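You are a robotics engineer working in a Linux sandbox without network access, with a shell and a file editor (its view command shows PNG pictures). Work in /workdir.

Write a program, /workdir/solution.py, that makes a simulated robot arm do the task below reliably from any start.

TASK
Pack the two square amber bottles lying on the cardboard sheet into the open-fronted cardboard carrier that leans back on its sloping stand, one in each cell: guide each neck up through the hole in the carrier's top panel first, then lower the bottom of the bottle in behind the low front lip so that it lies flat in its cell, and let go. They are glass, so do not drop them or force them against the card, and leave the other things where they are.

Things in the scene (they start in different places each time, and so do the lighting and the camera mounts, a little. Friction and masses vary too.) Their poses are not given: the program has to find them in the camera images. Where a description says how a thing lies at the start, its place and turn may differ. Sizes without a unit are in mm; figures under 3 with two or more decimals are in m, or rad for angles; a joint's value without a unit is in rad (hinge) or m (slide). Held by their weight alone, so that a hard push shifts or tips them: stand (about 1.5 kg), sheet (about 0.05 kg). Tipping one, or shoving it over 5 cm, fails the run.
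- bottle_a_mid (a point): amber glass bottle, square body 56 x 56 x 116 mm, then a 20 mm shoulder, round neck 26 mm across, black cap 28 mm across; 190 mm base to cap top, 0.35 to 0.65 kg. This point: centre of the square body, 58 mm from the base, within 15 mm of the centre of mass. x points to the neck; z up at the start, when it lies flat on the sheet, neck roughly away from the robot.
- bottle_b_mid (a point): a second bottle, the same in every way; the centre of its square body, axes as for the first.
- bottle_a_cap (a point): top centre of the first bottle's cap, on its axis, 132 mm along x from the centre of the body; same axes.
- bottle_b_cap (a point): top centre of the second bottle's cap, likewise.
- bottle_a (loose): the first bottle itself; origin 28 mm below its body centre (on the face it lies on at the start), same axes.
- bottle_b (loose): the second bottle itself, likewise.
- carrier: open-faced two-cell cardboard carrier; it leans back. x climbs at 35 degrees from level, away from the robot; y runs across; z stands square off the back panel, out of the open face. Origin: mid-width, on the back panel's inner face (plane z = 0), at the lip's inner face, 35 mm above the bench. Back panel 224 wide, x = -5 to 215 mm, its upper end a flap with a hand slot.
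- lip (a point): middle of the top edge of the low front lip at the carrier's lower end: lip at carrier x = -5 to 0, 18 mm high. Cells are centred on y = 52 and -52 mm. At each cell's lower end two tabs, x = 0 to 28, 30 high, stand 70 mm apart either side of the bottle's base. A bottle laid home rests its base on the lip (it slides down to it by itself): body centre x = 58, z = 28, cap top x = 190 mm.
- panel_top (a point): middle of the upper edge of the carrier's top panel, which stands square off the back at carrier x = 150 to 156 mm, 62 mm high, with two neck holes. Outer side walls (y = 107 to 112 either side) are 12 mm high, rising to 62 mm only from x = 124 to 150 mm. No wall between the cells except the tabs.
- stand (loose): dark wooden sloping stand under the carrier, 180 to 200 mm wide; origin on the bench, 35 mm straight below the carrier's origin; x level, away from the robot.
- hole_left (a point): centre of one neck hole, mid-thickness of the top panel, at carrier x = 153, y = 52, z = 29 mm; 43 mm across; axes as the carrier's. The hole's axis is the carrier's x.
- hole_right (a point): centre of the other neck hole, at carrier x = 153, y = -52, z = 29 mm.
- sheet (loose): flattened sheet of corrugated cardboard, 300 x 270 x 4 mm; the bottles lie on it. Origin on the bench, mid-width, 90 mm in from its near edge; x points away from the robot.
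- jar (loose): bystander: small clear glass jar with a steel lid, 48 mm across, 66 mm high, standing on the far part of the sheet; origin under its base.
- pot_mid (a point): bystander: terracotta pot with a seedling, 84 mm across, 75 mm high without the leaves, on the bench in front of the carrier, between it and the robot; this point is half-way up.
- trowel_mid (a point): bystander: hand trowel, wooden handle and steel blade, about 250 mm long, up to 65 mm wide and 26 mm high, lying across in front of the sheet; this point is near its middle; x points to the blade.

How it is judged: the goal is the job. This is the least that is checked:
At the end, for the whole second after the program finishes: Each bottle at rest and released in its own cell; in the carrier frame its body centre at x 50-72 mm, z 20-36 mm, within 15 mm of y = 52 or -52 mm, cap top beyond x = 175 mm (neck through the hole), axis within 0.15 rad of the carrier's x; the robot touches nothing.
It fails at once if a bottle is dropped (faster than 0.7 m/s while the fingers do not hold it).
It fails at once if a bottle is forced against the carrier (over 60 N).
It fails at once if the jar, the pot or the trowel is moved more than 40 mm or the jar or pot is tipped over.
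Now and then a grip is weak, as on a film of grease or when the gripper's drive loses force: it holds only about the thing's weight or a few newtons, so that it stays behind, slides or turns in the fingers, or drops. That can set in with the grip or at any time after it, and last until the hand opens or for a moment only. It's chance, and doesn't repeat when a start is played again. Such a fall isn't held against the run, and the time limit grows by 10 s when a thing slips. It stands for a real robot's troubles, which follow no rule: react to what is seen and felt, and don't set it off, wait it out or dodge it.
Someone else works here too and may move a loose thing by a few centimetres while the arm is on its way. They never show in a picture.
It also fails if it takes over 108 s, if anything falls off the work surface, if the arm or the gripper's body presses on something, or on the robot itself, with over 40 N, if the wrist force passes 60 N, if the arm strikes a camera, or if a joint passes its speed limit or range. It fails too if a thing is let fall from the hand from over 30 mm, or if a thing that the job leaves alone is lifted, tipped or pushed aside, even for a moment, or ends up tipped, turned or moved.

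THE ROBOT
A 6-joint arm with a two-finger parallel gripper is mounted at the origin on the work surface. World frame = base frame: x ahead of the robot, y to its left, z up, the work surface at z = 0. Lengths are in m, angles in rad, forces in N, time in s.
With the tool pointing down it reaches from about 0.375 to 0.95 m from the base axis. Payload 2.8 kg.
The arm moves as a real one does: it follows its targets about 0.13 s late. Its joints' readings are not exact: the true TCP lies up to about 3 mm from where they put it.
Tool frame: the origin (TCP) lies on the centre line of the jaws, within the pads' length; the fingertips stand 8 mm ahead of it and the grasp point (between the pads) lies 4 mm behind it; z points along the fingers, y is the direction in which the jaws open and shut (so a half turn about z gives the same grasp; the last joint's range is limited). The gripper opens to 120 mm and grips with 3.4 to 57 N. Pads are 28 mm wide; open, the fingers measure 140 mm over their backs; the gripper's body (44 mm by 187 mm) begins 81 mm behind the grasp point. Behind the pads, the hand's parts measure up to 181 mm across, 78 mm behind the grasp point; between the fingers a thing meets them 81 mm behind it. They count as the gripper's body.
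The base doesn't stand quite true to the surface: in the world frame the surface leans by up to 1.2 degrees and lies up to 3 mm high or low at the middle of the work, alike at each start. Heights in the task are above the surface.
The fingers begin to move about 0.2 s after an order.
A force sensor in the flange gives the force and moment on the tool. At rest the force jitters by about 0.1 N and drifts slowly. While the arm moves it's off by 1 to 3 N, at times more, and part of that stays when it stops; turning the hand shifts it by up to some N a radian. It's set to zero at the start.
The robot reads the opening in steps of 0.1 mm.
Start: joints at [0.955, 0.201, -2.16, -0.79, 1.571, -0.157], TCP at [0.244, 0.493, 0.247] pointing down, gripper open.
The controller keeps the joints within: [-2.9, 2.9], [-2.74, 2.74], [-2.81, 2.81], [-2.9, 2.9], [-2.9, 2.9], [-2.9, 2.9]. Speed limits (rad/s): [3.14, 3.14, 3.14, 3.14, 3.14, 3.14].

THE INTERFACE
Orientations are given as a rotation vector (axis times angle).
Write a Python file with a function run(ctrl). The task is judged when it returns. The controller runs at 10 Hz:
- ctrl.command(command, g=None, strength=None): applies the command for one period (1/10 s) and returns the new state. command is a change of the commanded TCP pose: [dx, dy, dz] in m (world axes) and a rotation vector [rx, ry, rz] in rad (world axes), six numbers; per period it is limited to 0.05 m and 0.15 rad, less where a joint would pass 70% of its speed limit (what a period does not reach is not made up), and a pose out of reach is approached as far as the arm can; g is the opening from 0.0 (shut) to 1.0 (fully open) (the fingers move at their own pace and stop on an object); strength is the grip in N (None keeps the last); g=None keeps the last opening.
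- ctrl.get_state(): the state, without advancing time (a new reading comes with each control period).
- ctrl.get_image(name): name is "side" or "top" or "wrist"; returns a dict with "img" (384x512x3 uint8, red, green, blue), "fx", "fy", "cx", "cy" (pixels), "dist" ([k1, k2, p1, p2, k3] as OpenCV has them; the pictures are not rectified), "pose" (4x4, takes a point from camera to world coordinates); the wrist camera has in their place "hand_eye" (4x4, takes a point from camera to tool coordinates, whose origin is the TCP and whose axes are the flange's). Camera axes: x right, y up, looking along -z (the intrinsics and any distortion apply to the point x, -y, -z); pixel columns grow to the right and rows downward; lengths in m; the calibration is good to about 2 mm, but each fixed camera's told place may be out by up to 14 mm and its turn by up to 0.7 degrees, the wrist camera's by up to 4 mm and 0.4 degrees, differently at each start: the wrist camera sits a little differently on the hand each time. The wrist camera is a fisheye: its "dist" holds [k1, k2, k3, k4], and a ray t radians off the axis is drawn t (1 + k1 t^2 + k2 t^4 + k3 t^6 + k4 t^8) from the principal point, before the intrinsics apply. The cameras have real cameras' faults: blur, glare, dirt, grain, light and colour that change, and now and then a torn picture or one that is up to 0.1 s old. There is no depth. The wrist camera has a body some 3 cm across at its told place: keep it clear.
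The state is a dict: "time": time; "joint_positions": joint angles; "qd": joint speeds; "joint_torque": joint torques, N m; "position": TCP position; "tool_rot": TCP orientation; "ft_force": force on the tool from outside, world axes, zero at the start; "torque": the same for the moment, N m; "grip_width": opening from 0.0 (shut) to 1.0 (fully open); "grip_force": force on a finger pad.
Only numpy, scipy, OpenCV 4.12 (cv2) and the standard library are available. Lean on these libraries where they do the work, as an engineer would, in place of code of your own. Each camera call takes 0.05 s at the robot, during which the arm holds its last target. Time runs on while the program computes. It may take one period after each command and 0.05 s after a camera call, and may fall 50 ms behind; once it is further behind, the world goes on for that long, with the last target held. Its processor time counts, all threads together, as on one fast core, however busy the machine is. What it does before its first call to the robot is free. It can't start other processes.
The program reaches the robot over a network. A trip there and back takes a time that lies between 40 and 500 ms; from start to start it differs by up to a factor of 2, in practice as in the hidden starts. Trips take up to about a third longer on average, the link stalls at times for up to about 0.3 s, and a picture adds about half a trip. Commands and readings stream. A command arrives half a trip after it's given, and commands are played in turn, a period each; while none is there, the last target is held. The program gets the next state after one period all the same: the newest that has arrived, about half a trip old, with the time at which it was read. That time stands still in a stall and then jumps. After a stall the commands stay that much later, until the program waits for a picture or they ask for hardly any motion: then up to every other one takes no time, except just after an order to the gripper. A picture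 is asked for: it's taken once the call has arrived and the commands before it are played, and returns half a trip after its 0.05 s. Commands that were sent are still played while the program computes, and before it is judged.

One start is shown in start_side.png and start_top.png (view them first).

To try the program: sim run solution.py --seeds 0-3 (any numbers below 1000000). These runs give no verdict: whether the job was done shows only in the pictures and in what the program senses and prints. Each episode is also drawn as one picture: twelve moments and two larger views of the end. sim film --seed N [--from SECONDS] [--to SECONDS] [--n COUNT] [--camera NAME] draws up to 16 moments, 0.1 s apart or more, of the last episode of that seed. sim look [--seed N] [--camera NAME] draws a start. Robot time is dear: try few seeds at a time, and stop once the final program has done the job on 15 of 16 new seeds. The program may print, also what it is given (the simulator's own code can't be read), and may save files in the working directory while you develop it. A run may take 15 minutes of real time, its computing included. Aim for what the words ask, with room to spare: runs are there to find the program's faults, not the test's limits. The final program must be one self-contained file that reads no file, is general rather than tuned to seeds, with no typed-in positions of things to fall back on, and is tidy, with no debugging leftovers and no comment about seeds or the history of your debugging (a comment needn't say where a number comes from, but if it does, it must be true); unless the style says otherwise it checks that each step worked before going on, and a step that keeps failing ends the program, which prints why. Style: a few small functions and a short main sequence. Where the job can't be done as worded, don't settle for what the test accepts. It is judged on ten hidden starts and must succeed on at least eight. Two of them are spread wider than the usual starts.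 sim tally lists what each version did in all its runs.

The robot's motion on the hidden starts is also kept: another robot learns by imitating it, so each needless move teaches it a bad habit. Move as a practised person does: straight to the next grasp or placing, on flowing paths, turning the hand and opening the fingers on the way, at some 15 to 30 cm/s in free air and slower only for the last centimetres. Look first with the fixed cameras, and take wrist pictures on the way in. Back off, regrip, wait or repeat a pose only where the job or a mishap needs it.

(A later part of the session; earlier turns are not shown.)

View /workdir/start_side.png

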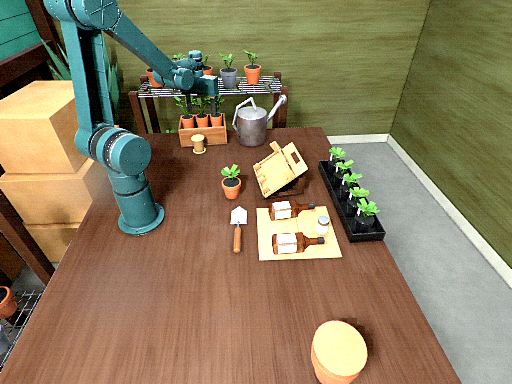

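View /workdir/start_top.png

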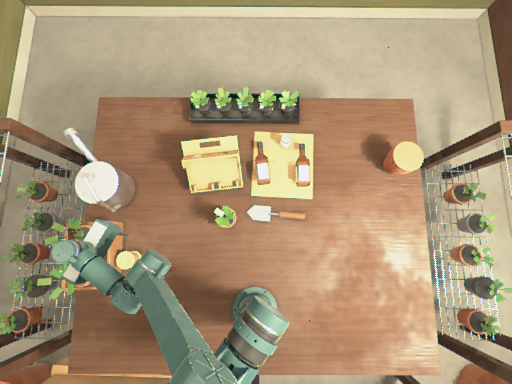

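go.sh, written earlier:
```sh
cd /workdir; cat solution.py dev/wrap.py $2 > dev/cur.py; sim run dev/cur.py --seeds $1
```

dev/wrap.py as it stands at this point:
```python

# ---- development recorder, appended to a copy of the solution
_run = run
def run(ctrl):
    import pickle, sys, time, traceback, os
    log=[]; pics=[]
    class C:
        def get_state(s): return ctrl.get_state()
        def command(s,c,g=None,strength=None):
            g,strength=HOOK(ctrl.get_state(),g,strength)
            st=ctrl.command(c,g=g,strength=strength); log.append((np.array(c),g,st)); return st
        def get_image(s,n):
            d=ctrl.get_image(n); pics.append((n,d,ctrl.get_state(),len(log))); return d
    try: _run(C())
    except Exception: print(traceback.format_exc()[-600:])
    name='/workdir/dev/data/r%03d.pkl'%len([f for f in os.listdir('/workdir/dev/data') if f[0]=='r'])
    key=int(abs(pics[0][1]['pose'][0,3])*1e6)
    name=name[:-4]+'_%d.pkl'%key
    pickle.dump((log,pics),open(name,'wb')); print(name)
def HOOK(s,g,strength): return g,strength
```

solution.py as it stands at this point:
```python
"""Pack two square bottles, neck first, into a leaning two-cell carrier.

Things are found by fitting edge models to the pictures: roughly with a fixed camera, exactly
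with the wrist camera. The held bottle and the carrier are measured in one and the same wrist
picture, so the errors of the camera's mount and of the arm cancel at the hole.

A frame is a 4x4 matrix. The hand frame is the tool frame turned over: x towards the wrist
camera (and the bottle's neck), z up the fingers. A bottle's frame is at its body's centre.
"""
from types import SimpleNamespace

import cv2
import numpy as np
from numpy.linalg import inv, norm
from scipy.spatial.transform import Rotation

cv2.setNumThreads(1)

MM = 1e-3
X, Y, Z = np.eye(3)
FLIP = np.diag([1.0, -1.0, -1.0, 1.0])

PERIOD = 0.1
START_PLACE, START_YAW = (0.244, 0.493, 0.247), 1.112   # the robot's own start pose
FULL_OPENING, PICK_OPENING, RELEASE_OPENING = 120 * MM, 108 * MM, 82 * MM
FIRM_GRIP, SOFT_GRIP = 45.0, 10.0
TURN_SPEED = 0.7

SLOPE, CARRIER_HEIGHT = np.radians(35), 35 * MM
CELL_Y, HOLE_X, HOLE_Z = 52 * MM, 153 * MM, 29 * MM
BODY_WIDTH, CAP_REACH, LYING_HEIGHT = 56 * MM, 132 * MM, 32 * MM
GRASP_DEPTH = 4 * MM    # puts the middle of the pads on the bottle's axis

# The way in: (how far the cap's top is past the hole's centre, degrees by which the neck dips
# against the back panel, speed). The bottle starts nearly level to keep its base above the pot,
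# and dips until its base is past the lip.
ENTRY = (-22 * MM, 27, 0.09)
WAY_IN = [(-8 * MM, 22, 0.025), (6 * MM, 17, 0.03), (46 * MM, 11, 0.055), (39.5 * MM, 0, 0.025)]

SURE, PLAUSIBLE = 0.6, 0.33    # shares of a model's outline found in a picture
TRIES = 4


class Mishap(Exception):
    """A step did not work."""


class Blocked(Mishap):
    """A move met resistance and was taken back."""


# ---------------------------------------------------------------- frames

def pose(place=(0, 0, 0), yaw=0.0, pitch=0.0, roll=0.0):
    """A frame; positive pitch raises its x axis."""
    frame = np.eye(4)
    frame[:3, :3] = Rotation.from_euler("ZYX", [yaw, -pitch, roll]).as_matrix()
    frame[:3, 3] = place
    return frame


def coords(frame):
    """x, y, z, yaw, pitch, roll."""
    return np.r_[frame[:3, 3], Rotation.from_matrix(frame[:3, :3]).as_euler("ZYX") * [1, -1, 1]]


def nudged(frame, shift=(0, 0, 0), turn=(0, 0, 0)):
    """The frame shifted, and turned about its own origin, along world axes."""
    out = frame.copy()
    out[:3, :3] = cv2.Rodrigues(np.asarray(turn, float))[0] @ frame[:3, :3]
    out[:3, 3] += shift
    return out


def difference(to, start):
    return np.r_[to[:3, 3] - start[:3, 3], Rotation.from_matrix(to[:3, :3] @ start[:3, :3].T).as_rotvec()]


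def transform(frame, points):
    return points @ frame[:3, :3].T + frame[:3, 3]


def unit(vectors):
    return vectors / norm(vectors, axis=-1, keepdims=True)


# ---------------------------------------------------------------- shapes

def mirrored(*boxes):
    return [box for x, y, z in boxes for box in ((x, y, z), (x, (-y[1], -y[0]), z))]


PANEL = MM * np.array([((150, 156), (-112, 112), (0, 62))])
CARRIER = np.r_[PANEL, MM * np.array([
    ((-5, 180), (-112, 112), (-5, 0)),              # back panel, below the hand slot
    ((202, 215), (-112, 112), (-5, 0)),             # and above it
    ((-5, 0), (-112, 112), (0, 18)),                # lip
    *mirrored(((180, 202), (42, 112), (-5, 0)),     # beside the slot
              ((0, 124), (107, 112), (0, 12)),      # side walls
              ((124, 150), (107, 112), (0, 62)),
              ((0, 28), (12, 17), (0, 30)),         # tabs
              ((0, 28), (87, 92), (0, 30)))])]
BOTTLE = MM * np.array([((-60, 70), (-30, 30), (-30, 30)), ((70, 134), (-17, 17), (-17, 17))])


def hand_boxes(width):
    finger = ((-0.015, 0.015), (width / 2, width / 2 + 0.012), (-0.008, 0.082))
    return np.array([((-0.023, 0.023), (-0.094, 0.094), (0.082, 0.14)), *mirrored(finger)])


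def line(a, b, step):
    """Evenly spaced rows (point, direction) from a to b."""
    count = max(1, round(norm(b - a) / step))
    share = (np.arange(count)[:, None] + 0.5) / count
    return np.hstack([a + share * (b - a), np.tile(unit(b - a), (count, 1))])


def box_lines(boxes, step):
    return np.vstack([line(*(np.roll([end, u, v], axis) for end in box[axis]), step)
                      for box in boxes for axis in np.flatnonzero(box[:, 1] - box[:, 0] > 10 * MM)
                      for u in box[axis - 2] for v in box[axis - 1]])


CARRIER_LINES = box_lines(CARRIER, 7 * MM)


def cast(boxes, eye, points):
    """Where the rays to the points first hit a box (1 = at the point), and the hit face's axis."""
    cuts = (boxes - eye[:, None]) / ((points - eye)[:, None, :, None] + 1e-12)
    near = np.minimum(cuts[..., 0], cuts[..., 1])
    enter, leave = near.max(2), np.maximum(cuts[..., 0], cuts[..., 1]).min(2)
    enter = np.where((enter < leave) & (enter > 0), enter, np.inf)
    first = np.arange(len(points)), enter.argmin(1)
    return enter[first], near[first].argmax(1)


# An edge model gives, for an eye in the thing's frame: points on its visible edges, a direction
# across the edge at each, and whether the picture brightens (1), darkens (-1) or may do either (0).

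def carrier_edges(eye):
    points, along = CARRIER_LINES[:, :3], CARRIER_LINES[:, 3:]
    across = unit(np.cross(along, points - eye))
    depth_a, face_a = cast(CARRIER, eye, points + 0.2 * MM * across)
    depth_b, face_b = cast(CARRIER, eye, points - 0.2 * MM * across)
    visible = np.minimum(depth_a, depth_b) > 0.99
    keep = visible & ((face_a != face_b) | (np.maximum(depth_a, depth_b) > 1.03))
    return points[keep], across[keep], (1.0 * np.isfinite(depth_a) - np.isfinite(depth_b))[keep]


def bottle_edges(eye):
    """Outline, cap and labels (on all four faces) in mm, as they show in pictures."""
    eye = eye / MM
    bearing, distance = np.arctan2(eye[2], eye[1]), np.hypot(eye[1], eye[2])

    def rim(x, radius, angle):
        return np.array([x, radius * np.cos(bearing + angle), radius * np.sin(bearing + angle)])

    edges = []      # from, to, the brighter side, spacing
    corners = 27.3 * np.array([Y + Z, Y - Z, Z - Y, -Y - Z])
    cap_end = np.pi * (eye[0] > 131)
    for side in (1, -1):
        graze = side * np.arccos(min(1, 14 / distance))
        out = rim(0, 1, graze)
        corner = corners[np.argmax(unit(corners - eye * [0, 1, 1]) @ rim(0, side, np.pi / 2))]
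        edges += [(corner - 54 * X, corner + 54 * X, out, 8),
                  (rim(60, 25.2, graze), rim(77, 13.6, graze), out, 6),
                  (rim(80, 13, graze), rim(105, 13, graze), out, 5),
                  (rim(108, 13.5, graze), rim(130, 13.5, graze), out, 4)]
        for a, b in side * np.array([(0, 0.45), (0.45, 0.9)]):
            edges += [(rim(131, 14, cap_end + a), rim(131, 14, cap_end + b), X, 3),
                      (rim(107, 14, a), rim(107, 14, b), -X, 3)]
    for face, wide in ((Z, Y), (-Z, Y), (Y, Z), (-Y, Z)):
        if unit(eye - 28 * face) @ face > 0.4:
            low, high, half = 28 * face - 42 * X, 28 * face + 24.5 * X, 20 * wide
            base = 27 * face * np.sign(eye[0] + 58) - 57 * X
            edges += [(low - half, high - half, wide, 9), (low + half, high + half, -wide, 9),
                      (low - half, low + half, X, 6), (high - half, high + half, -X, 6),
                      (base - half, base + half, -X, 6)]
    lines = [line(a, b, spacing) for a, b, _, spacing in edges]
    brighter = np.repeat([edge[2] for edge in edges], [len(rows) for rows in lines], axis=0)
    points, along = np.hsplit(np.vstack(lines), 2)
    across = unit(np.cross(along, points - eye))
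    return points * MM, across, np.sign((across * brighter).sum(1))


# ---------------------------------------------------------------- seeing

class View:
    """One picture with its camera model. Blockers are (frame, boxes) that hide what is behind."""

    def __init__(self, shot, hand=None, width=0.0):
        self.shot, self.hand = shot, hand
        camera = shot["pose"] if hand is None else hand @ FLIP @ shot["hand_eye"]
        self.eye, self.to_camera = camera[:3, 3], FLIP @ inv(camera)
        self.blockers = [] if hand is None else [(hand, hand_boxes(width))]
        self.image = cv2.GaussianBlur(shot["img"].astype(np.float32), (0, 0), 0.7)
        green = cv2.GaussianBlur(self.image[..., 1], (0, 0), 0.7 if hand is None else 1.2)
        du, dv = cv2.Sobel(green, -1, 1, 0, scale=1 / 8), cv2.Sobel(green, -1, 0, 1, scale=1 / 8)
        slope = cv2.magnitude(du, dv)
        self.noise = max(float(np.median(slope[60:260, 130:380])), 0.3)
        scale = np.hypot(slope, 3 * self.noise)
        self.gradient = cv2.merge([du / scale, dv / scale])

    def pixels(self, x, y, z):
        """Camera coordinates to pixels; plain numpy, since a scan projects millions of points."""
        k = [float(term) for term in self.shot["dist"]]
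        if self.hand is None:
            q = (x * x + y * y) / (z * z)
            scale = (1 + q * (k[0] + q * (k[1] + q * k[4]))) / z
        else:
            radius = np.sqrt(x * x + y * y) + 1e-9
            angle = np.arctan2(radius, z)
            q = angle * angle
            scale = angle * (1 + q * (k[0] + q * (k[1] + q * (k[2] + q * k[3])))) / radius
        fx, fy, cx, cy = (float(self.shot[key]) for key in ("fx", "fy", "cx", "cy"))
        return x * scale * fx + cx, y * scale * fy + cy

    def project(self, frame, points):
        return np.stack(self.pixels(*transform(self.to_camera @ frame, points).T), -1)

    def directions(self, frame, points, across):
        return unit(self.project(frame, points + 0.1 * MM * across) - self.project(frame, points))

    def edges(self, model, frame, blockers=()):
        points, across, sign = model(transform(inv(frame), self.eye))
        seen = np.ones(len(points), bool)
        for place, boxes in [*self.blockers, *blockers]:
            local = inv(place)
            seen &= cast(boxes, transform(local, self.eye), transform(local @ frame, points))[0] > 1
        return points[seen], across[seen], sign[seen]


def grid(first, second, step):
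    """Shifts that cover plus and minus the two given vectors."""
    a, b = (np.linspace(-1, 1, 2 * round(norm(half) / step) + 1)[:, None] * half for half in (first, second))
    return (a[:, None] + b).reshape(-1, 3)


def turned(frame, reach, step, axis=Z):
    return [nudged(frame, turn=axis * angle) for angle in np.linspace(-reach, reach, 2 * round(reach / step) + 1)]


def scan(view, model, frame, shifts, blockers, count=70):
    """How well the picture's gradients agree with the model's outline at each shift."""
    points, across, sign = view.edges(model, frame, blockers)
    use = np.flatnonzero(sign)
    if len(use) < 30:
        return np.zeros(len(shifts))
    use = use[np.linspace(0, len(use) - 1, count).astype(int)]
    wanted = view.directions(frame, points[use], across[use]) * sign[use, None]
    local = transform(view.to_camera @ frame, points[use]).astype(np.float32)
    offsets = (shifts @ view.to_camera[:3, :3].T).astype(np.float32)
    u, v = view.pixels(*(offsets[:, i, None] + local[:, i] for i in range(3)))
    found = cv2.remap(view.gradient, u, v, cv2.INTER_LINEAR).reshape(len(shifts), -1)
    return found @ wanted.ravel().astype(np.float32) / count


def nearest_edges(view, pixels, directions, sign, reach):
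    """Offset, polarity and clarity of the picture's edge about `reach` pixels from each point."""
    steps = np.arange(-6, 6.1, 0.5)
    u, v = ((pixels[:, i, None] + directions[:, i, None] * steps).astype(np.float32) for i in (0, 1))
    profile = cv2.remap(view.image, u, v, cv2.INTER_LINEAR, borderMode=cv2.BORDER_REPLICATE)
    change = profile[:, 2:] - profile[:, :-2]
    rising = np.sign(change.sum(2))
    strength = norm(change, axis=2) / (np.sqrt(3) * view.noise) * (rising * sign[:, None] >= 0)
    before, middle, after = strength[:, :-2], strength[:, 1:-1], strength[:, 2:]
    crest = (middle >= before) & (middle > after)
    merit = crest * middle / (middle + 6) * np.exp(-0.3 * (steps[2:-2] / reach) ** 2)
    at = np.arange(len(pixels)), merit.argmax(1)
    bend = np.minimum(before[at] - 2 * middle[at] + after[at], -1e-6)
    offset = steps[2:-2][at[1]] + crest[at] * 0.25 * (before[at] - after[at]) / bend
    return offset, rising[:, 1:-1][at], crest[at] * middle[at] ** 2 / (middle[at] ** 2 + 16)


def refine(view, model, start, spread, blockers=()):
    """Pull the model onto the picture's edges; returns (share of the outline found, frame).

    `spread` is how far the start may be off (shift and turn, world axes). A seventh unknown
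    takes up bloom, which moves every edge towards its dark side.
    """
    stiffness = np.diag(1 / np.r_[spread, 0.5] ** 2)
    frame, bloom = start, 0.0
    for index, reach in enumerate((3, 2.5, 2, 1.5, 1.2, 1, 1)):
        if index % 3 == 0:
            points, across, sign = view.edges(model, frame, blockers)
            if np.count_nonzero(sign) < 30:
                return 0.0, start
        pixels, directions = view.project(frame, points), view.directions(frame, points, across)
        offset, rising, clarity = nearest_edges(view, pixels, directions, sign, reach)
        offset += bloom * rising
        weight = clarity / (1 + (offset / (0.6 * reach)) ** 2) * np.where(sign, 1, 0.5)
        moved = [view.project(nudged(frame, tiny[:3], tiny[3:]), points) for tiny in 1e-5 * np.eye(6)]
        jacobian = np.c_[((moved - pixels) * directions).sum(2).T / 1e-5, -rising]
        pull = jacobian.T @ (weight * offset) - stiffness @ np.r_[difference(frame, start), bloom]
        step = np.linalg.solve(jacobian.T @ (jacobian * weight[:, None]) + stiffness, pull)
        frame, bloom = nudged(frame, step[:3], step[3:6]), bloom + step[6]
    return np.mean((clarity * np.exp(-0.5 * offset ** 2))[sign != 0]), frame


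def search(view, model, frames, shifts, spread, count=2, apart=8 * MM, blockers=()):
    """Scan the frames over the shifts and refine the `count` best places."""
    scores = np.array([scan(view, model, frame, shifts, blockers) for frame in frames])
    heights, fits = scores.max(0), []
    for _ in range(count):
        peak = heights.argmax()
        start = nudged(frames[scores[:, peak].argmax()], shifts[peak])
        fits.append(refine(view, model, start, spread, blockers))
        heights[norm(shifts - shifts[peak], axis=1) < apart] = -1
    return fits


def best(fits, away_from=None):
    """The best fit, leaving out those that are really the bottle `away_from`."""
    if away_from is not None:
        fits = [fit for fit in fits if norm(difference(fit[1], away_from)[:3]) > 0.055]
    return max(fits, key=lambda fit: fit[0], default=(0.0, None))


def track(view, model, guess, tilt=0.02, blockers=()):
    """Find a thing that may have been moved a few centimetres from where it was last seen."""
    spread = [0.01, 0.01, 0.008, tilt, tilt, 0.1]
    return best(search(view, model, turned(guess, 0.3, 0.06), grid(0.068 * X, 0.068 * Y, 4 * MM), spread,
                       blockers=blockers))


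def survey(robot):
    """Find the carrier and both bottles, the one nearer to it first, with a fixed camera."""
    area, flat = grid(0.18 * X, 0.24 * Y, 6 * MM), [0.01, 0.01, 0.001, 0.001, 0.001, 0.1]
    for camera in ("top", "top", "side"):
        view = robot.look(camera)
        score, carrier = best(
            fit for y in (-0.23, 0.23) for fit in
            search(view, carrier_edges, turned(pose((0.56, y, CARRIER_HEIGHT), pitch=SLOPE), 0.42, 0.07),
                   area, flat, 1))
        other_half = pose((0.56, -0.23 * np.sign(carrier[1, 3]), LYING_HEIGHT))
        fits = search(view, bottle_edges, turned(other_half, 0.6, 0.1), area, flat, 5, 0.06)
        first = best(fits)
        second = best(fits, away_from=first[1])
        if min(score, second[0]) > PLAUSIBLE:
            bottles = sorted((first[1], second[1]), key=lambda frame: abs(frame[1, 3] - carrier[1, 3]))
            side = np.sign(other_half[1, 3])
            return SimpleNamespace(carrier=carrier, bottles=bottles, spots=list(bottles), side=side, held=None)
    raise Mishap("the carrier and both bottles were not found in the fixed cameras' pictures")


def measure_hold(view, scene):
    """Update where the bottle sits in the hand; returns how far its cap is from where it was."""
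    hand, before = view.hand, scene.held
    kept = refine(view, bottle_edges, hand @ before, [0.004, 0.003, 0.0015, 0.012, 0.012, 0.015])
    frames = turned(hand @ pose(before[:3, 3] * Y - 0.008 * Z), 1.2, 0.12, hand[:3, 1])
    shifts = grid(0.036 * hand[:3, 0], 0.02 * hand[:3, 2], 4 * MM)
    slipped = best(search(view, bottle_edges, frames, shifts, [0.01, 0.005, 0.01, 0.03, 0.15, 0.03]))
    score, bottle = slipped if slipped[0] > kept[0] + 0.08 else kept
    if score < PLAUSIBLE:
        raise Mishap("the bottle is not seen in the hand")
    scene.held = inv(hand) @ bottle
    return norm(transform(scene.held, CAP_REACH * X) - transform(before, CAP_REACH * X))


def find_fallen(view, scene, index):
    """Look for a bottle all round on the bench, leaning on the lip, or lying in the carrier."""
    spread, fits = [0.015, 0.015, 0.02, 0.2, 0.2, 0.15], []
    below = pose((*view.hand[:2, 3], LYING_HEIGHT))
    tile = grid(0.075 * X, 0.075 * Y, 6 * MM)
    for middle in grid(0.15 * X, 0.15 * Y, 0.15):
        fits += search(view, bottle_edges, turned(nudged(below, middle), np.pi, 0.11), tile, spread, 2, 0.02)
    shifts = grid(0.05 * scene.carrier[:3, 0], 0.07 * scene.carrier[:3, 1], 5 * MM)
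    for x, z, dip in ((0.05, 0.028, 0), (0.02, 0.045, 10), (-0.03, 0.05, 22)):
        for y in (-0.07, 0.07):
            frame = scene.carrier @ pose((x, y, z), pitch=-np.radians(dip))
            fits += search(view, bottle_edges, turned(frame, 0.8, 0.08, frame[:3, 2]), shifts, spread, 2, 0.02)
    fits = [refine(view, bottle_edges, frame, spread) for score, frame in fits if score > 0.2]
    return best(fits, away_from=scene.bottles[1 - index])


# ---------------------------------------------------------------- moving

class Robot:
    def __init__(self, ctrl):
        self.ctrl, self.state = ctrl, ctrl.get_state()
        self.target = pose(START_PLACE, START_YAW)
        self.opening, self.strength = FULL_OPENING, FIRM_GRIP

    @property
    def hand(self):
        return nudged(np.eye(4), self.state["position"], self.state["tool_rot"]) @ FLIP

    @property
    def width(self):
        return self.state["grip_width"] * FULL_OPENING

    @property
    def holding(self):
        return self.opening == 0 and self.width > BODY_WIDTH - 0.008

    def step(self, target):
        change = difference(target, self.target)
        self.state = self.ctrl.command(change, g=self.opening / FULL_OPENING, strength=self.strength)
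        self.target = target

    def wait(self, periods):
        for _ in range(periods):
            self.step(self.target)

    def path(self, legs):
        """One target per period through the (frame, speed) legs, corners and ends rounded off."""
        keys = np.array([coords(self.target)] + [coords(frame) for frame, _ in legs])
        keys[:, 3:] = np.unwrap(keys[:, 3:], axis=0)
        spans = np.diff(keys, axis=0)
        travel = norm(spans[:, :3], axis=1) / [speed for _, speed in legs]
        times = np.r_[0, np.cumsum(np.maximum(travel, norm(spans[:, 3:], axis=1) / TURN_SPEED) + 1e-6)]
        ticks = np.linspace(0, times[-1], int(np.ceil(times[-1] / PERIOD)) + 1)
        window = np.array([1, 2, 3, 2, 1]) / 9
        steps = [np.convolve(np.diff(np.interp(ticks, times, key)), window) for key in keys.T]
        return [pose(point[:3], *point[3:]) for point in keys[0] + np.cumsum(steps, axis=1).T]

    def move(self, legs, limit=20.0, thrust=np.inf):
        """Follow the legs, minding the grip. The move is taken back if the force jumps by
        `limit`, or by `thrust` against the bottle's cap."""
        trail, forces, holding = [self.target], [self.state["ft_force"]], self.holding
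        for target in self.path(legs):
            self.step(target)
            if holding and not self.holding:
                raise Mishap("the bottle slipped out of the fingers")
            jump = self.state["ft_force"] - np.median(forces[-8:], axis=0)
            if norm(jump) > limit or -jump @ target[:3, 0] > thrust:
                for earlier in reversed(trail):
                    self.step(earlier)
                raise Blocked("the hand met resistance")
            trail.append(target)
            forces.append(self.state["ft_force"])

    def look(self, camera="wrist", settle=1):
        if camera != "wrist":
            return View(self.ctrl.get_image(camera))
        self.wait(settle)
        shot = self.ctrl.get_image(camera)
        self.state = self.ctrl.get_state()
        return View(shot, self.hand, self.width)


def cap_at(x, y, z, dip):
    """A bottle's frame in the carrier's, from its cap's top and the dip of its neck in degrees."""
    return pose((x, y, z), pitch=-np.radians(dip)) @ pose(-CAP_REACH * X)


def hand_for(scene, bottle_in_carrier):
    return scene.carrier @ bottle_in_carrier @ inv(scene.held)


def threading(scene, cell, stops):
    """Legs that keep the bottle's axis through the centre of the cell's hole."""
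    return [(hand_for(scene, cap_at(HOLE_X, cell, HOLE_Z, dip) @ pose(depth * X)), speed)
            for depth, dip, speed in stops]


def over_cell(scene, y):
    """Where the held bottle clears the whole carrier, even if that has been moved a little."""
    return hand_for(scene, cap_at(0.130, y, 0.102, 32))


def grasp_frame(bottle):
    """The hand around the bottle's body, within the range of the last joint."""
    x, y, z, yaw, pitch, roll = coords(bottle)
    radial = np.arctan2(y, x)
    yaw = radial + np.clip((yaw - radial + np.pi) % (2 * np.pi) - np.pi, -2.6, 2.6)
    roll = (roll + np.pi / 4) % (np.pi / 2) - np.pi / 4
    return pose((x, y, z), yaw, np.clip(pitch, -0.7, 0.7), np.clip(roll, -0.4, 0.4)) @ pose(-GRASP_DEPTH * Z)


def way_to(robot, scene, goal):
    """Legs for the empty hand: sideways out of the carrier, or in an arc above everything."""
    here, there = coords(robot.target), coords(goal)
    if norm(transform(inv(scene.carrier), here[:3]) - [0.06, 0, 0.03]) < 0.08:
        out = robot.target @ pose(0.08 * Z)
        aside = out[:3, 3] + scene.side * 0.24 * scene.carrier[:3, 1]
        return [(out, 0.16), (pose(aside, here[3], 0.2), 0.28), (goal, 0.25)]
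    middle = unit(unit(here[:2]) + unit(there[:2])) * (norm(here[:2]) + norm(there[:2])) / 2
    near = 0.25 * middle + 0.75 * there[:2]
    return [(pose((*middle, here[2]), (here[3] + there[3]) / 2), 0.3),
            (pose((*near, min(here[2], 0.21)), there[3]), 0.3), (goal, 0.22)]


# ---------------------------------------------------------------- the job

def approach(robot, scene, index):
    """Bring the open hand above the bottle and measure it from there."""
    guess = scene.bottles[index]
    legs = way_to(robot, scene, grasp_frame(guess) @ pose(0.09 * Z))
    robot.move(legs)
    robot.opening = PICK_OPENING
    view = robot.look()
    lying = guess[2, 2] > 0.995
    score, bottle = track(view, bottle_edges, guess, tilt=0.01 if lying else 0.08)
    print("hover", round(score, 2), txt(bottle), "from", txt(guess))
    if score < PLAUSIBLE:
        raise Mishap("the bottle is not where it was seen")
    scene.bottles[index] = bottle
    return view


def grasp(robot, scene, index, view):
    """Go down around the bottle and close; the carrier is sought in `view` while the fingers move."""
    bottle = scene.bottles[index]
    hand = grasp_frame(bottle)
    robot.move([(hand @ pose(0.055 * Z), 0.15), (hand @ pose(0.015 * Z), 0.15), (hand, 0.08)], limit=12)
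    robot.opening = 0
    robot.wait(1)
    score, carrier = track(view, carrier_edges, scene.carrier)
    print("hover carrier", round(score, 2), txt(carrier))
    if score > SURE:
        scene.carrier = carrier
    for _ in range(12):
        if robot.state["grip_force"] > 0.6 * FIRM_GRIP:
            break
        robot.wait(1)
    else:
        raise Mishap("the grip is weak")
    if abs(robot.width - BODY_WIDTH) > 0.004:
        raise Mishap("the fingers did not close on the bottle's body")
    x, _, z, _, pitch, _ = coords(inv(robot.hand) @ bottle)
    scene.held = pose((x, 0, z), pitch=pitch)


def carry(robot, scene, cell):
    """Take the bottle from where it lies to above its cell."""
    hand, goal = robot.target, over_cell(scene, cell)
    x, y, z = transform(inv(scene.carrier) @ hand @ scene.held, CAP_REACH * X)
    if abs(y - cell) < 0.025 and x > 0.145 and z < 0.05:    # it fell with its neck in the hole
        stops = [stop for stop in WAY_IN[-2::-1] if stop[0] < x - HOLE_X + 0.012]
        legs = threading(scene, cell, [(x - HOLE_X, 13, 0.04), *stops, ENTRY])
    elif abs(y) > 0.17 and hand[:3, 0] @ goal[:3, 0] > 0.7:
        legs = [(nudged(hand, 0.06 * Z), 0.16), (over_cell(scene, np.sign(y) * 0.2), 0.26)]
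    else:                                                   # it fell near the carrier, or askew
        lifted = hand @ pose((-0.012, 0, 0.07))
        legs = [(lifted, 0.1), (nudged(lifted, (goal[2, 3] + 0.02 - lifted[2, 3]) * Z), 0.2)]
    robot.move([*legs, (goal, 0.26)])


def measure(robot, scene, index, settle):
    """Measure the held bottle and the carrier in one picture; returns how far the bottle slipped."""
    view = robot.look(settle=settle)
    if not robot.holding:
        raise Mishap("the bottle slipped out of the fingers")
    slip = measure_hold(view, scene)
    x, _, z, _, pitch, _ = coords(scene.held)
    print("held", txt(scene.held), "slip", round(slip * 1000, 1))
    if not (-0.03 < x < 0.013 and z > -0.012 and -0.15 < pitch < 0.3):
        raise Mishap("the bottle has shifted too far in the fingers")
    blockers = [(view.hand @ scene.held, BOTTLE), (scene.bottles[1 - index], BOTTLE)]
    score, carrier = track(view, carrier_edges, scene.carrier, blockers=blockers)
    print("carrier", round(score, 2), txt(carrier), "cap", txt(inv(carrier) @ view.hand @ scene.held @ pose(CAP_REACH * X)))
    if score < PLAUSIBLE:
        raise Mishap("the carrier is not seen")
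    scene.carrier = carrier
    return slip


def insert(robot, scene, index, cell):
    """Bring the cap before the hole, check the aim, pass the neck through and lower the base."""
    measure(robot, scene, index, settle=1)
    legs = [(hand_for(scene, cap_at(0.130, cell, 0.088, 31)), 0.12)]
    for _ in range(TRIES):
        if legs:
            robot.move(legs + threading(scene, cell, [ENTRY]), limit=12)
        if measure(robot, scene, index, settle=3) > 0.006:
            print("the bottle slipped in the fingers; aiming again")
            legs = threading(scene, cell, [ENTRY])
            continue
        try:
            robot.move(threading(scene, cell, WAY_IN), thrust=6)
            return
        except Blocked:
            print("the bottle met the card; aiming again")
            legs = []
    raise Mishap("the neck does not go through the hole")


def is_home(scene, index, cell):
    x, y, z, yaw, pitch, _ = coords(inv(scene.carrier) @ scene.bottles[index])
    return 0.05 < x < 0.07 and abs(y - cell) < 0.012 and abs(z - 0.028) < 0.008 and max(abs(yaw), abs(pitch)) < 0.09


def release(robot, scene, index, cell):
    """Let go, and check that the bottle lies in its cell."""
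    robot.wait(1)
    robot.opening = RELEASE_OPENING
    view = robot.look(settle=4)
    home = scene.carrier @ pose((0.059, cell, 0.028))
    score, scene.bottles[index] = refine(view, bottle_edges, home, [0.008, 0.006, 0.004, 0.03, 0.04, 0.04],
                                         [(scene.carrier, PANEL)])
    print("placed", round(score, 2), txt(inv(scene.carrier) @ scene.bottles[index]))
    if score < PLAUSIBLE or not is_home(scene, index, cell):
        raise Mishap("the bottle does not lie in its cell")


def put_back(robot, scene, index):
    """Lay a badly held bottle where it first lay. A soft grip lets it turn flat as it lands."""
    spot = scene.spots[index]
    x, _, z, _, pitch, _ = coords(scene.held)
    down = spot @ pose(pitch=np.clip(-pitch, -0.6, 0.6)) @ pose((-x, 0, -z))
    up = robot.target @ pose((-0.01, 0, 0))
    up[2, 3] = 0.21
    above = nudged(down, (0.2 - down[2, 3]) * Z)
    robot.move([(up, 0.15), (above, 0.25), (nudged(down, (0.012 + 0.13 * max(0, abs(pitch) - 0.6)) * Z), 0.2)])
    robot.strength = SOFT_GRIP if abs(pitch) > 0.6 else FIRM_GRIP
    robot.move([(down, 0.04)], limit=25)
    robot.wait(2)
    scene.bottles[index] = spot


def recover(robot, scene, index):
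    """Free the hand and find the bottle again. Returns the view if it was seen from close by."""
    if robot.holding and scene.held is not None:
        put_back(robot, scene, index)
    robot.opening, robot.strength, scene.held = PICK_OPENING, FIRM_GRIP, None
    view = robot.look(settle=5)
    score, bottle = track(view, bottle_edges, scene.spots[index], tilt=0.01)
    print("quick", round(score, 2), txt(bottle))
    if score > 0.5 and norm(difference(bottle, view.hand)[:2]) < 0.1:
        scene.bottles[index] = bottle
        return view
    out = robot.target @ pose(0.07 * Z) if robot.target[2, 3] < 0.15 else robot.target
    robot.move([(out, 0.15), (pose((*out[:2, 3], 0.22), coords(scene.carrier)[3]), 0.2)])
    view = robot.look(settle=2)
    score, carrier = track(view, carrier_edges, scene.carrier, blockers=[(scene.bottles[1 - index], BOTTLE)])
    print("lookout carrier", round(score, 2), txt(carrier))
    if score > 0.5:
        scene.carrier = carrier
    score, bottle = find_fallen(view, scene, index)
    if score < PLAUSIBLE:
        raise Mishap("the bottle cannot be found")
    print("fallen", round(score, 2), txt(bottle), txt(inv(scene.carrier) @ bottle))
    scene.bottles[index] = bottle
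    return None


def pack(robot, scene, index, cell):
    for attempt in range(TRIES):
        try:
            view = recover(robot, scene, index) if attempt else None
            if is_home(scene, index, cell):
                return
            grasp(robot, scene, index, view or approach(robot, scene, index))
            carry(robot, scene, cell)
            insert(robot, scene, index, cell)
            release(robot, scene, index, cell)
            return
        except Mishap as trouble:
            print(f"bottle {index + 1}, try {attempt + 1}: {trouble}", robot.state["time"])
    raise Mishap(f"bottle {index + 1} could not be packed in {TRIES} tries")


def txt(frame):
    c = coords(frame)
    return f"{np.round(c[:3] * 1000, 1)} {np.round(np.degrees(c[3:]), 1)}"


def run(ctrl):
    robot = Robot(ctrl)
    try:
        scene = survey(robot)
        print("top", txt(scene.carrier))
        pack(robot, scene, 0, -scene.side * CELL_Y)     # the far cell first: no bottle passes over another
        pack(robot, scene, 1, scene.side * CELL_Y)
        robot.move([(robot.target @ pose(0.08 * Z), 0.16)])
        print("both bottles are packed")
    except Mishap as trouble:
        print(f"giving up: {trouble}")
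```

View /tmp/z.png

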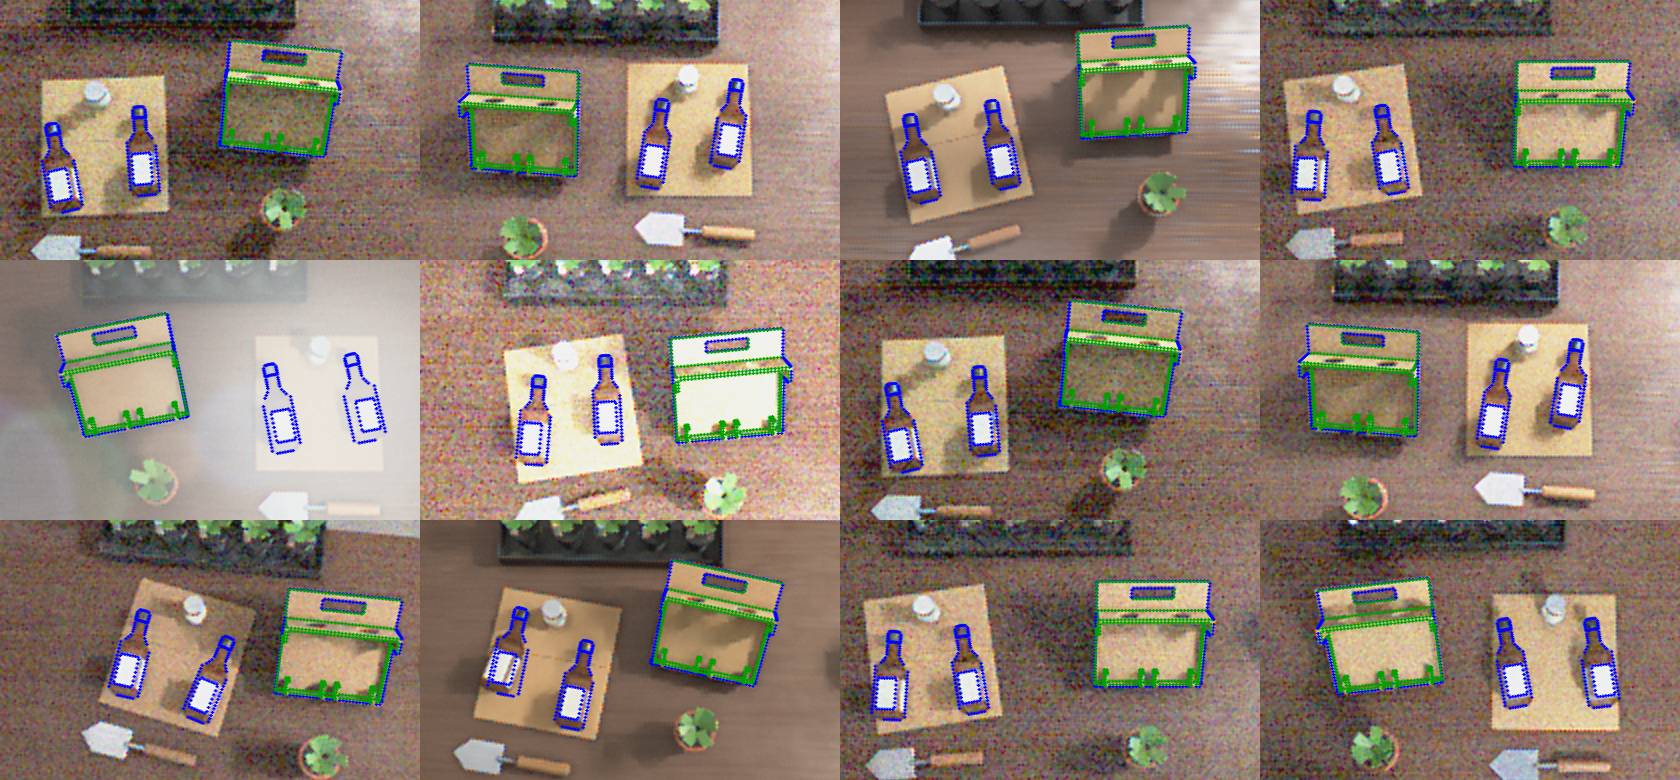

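```bash
cd /workdir; python3 - <<'E'
s=open('solution.py').read()
s=s.replace("(46 * MM, 11, 0.055)","(48 * MM, 11, 0.055)")
s=s.replace('''    def move(self, legs, limit=20.0, thrust=np.inf):
        """Follow the legs, minding the grip. The move is taken back if the force jumps by
        `limit`, or by `thrust` against the bottle's cap."""
        trail, forces, holding = [self.target], [self.state["ft_force"]], self.holding
        for target in self.path(legs):
            self.step(target)
''','''    def move(self, legs, limit=20.0, thrust=np.inf, opening=None):
        """Follow the legs, minding the grip; a new `opening` is ordered half-way. The move is
        taken back if the force jumps by `limit`, or by `thrust` against the bottle's cap."""
        trail, forces, holding = [self.target], [self.state["ft_force"]], self.holding
        path = self.path(legs)
        for target in path:
            if opening is not None and len(trail) > len(path) / 2:
                self.opening = opening
            self.step(target)
''')
s=s.replace('''    legs = way_to(robot, scene, grasp_frame(guess) @ pose(0.09 * Z))
    robot.move(legs)
    robot.opening = PICK_OPENING
''','''    robot.move(way_to(robot, scene, grasp_frame(guess) @ pose(0.09 * Z)), opening=PICK_OPENING)
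''')
s=s.replace('''        self.state = self.ctrl.get_state()
        return View(shot, self.hand''','''        self.state = self.ctrl.get_state()
        if norm(difference(self.hand, self.target) * [1, 1, 1, 0.2, 0.2, 0.2]) > 0.012:
            self.target = self.hand     # the controller cut a command short
        return View(shot, self.hand''')
open('solution.py','w').write(s)
s=open('dev/wrap.py').read()
s=s.replace("    name='/workdir","    if all(p[0]!='side' for p in pics): pics.append(('side',ctrl.get_image('side'),ctrl.get_state(),len(log)))\n    name='/workdir",1)
open('dev/wrap.py','w').write(s)
E
bash dev/go.sh 4-9
```

```text
seed 4: ran (33.22 s, 1.06 s of it while the program computed)
  peaks (forces smoothed over 0.04 s; joint_speed as a share of its limit): {'wrist_N': 6.28, 'joint_speed': 0.26}
  printed:
    top [549.8 171.4  35.1] [-10.5  35.    0. ]
    hover 0.72 [ 566.  -150.6   25.4] [-14.6  -0.2  -0. ] from [ 552.2 -144.5   32. ] [-14.3  -0.    0. ]
    hover carrier 0.8 [557.  165.6  39.4] [-9.8 34.   0.6]
    held [ 1.1 -0.9  4.2] [ 0.4 -0.1  0. ] slip 1.0
    carrier 0.74 [557.6 171.1  34.7] [-10.   34.6   1.2] cap [134.1  46.2 103.8] [  0.1 -32.5  -0.4]
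    held [ 1.1 -0.9  4.3] [ 0.3 -0.2 -0. ] slip 0.2
    carrier 0.63 [558.6 169.5  35.5] [-10.2  34.6   1.3] cap [131.2  53.6  39. ] [  0.1 -27.    0. ]
    placed 0.54 [60.4 52.4 26.4] [ 0.4 -0.4 -0.3]
    hover 0.77 [ 540.8 -319.9   22.5] [-1.8 -0.1  0. ] from [ 524.9 -310.    31.9] [-1.2 -0.  -0. ]
    hover carrier 0.79 [555.7 162.7  39.2] [-9.8 33.8  0.9]
    held [ 1.7 -0.7  4.6] [ 0.6 -0.2  0.1] slip 1.6
    carrier 0.81 [557.7 170.3  33.4] [-10.3  34.4   1.2] cap [135.  -58.8 106.1] [  1.  -32.6   0.4]
    held [ 1.6 -0.9  4.6] [ 0.6 -0.2  0.1] slip 0.3
    carrier 0.73 [559.  169.   34.9] [-10.3  34.6   1.3] cap [130.8 -50.7  38.1] [  0.  -27.3  -0. ]
    placed 0.43 [ 60.3 -51.7  27.4] [ 0.3 -0.4 -0.1]
    both bottles are packed
    /workdir/dev/data/r004_294023.pkl
seed 5: ran (31.98 s, 1.02 s of it while the program computed)
  peaks (forces smoothed over 0.04 s; joint_speed as a share of its limit): {'wrist_N': 7.04, 'joint_speed': 0.33}
  printed:
    top [ 481.8 -174.4   35. ] [-5.9 35.  -0. ]
    hover 0.81 [569.9 157.1  31. ] [-8.5  0.1 -0. ] from [564.7 160.1  31.9] [-9.7 -0.   0. ]
    hover carrier 0.64 [ 487.3 -179.    29. ] [-5.8 34.5  1. ]
    held [ 0.4 -1.3  4.8] [ 0.1 -0.  -0. ] slip 1.3
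    carrier 0.83 [ 487.2 -177.3   30. ] [-6.  34.5  1.4] cap [129.5 -53.2 102.4] [  0.1 -32.   -0.3]
    held [ 0.5 -1.4  5.2] [ 0.2 -0.2 -0. ] slip 0.2
    carrier 0.8 [ 488.1 -177.2   31.1] [-5.9 34.6  1.7] cap [131.7 -52.2  38.8] [ -0.2 -27.2  -0.4]
    placed 0.66 [ 59.5 -51.   27.9] [-0.3  0.3 -0.4]
    hover 0.88 [593.7 326.6  35.7] [-8.1  0.2  0. ] from [585.1 323.   32. ] [-7.2 -0.  -0. ]
    hover carrier 0.55 [ 481.  -213.    33.9] [-6.1 33.2  2.6]
    held [ 0.6 -1.2  4.3] [-0.1 -0.1 -0. ] slip 1.4
    carrier 0.88 [ 485.9 -177.7   29.5] [-6.1 34.4  1.4] cap [132.6  52.5 103.7] [  0.4 -31.8   0.4]
    held [ 0.6 -1.3  4.5] [-0.1 -0.2 -0.1] slip 0.1
    carrier 0.81 [ 487.1 -176.4   31.8] [-5.9 34.6  1.3] cap [131.1  50.   37.2] [ -0.1 -27.2  -0.1]
    placed 0.64 [59.8 52.2 26.5] [ 0.   0.  -0.5]
    both bottles are packed
    /workdir/dev/data/r003_283760.pkl
seed 6: ran (51.33 s, 2.65 s of it while the program computed)
  peaks (forces smoothed over 0.04 s; joint_speed as a share of its limit): {'wrist_N': 8.3, 'joint_speed': 0.54}
  printed:
    top [520.4 210.8  35.2] [-3.2 35.   0. ]
    hover 0.68 [547.  -62.   32.2] [-10.7  -0.    0. ] from [545.1 -61.1  32.1] [-10.2  -0.    0. ]
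    hover carrier 0.78 [521.2 207.3  44.6] [-3.6 34.5  1.1]
    held [ 0.6 -1.5  4.9] [ 0.4 -0.1  0.1] slip 0.9
    carrier 0.65 [520.1 211.3  41.4] [-3.6 35.1  1.6] cap [134.3  46.9 102.6] [ -0.1 -32.6  -0.4]
    held [ 0.7 -1.8  5.1] [ 0.3 -0.2  0.1] slip 0.4
    carrier 0.48 [518.5 199.5  43. ] [-1.1 35.9  4.5] cap [135.4  61.3  30.3] [ -4.4 -27.6  -4.9]
    placed 0.23 [61.2 53.9 27. ] [0.8 0.4 0.2]
    bottle 1, try 1: the bottle does not lie in its cell 15.525
    quick 0.25 [ 483.  -131.1   30.4] [-3.1 -0.   0. ]
    lookout carrier 0.46 [578.2 224.5  39.8] [-14.5  34.7   5.8]
    fallen 0.55 [483.3 267.7  58.4] [-16.3  20.1   5.8] [-20.6  70.   28.4] [-15.9 -13.5  -7.9]
    hover 0.55 [479.4 267.1  53.8] [-15.9  20.7   4.2] from [483.3 267.7  58.4] [-16.3  20.1   5.8]
    hover carrier 0.6 [570.9 222.   40.7] [-15.2  35.6   1.9]
    held [ 1.5 -0.6  4.5] [ 0.3  0.1 -0.1] slip 1.3
    carrier 0.7 [572.4 222.2  42.5] [-15.3  34.9   2.4] cap [ 79.3  23.1 141.5] [ 18.1 -29.9  11.8]
    held [ 1.7 -0.9  4.6] [ 0.3  0.  -0.1] slip 0.5
    carrier 0.57 [571.2 222.9  42.1] [-15.3  34.7   1.2] cap [134.4  50.5  40.2] [  0.6 -26.9   1.4]
    placed 0.57 [57.2 50.4 27.8] [ 0.3 -0.4 -0.2]
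    hover 0.75 [ 596.  -223.    29.1] [-9.4 -0.2  0. ] from [ 593.6 -219.2   32. ] [-9.4 -0.   0. ]
    hover carrier 0.78 [570.7 222.4  43.2] [-15.5  34.1   1.1]
    held [ 0.9 -1.5  5.2] [ 0.7 -0.1  0.1] slip 1.1
    carrier 0.65 [569.3 223.6  42.7] [-14.8  33.5   1.9] cap [130.8 -53.2 104.5] [ -0.4 -31.4  -0.8]
    held [ 0.9 -1.8  5.4] [ 0.6 -0.1  0.1] slip 0.4
    carrier 0.61 [571.1 222.9  42.1] [-15.4  34.4   1.6] cap [132.9 -51.3  37.9] [  0.7 -28.    0.7]
    placed 0.46 [ 56.6 -51.2  28.7] [ 0.2 -0.4  0. ]
    both bottles are packed
    /workdir/dev/data/r006_271832.pkl
seed 7: ran (30.77 s, 1.08 s of it while the program computed)
  peaks (forces smoothed over 0.04 s; joint_speed as a share of its limit): {'wrist_N': 6.24, 'joint_speed': 0.33}
  printed:
    top [ 504.5 -186.6   35.2] [-6.2 35.  -0. ]
    hover 0.71 [507.5  90.9  34.1] [17.9 -0.1  0.1] from [506.4  89.8  32. ] [18.5 -0.  -0. ]
    hover carrier 0.6 [ 503.9 -185.6   33.8] [-6.1 34.7  0.8]
    held [2.1 0.7 2. ] [ 0.4 -0.8 -0. ] slip 4.7
    carrier 0.83 [ 501.6 -186.5   33.1] [-6.7 33.9  1.4] cap [130.  -45.7  99.3] [  0.9 -32.   -0.1]
    held [1.8 0.7 1.3] [ 0.3 -1.2 -0.1] slip 1.8
    carrier 0.78 [ 503.2 -184.7   33. ] [-6.8 34.4  1.6] cap [131.4 -54.2  37.4] [ -0.1 -27.9  -0.3]
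    placed 0.51 [ 58.1 -51.3  28.5] [-0.1 -0.9 -0.2]
    hover 0.78 [497.4 260.5  36.5] [-0.1 -0.2  0. ] from [488.6 257.7  32. ] [ 0.9 -0.   0. ]
    hover carrier 0.62 [ 506.2 -187.9   33. ] [-6.4 34.7  0.7]
    held [1.6 0.4 4.5] [-0.  -0.1 -0. ] slip 1.4
    carrier 0.81 [ 502.7 -185.9   31.2] [-6.6 34.6  1.1] cap [134.6  53.  101.5] [  0.1 -31.9  -0.3]
    held [1.8 0.4 4.9] [-0.2 -0.2 -0.1] slip 0.5
    carrier 0.74 [ 503.2 -184.3   33.1] [-6.7 34.5  1.1] cap [131.8  50.   38. ] [ -0.1 -27.   -0.1]
    placed 0.5 [58.7 52.7 27.1] [ 0.2 -0.7 -0.3]
    both bottles are packed
    /workdir/dev/data/r005_258473.pkl
seed 8: ran (32.17 s, 1.02 s of it while the program computed)
  peaks (forces smoothed over 0.04 s; joint_speed as a share of its limit): {'wrist_N': 6.65, 'joint_speed': 0.34}
  printed:
    top [529.  205.2  35.3] [ 6. 35.  0.]
    hover 0.76 [ 541.9 -138.5   29.6] [-17.7  -0.1   0. ] from [ 540.3 -146.8   32. ] [-17.5  -0.    0. ]
    hover carrier 0.88 [526.5 211.1  41.1] [ 5.4 34.6  1.3]
    held [0.3 0.3 4.2] [ 0.3 -0.1 -0.1] slip 1.0
    carrier 0.81 [523.4 211.9  40.2] [ 5.8 34.8  1.2] cap [132.9  50.5 100.9] [ -0.  -32.3   0. ]
    held [0.2 0.3 4.3] [ 0.2 -0.2 -0.1] slip 0.2
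    carrier 0.76 [524.3 211.8  40.3] [ 5.7 34.8  1. ] cap [131.9  52.7  39.6] [  0.2 -27.1   0.2]
    placed 0.58 [57.9 52.3 26. ] [ 0.1  0.3 -0.2]
    hover 0.78 [ 503.1 -298.6   27.2] [-14.9  -0.3   0. ] from [ 495.2 -304.    32. ] [-15.3  -0.   -0. ]
    hover carrier 0.78 [527.7 211.4  40.1] [ 5.1 34.5  1.1]
    held [1.6 0.6 4.5] [ 0.4 -0.1  0. ] slip 2.0
    carrier 0.84 [524.2 212.3  38.8] [ 5.7 34.8  1. ] cap [134.3 -53.1 101. ] [ -0.2 -32.3  -0. ]
    held [1.6 0.6 4.8] [ 0.3 -0.2  0. ] slip 0.2
    carrier 0.81 [524.9 212.   39.7] [ 5.7 34.8  1.4] cap [132.  -51.4  38.9] [ -0.3 -27.1  -0.5]
    placed 0.48 [ 57.7 -51.7  27.7] [-0.  -0.4  0.2]
    both bottles are packed
    /workdir/dev/data/r007_279795.pkl
seed 9: ran (30.93 s, 0.96 s of it while the program computed)
  peaks (forces smoothed over 0.04 s; joint_speed as a share of its limit): {'wrist_N': 5.72, 'joint_speed': 0.22}
  printed:
    top [ 527.3 -192.8   35.2] [ 5.8 35.  -0. ]
    hover 0.85 [553.1  54.1  34.9] [ 5.3  0.2 -0. ] from [562.2  65.5  32. ] [ 4.4  0.  -0. ]
    hover carrier 0.72 [ 517.3 -204.9   32.6] [ 5.7 35.   0.8]
    held [-1.6 -1.8  3.5] [ 0.2 -0.3  0. ] slip 2.9
    carrier 0.84 [ 516.5 -202.5   32.9] [ 5.4 34.9  1.2] cap [127.3 -53.8 101.6] [  0.3 -32.3  -0.1]
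    held [-1.5 -2.   3.5] [ 0.2 -0.4  0. ] slip 0.3
    carrier 0.8 [ 516.7 -202.3   33.5] [ 5.5 35.   1.6] cap [132.4 -52.   38.7] [ -0.3 -27.1  -0.5]
    placed 0.68 [ 57.2 -51.3  26.6] [-0.5  0.1 -0.4]
    hover 0.89 [508.  214.2  36.6] [-2.4  0.1 -0. ] from [516.4 223.7  32. ] [-2.4 -0.  -0. ]
    hover carrier 0.68 [ 515.3 -203.2   33.4] [ 5.7 34.6  0.9]
    held [ 0.9 -2.1  4.5] [0.  0.  0.1] slip 2.1
    carrier 0.86 [ 516.  -201.9   32.8] [ 5.4 34.9  1.3] cap [130.1  50.7 102.4] [  0.1 -32.3  -0.3]
    held [ 0.9 -2.1  4.6] [0.1 0.  0.1] slip 0.1
    carrier 0.8 [ 515.9 -201.5   33.9] [ 5.5 35.   1.5] cap [132.5  51.5  37.8] [ -0.1 -27.   -0.2]
    placed 0.63 [57.9 52.7 26.3] [-0.3 -0.4 -0.3]
    both bottles are packed
    /workdir/dev/data/r008_299654.pkl
seed 4 drawn, picture: /workdir/pics/film_11_4.png
seed 5 drawn, picture: /workdir/pics/film_11_5.png
seed 6 drawn, picture: /workdir/pics/film_11_6.png
seed 7 drawn, picture: /workdir/pics/film_11_7.png
seed 8 drawn, picture: /workdir/pics/film_11_8.png
seed 9 drawn, picture: /workdir/pics/film_11_9.png
6 run
```

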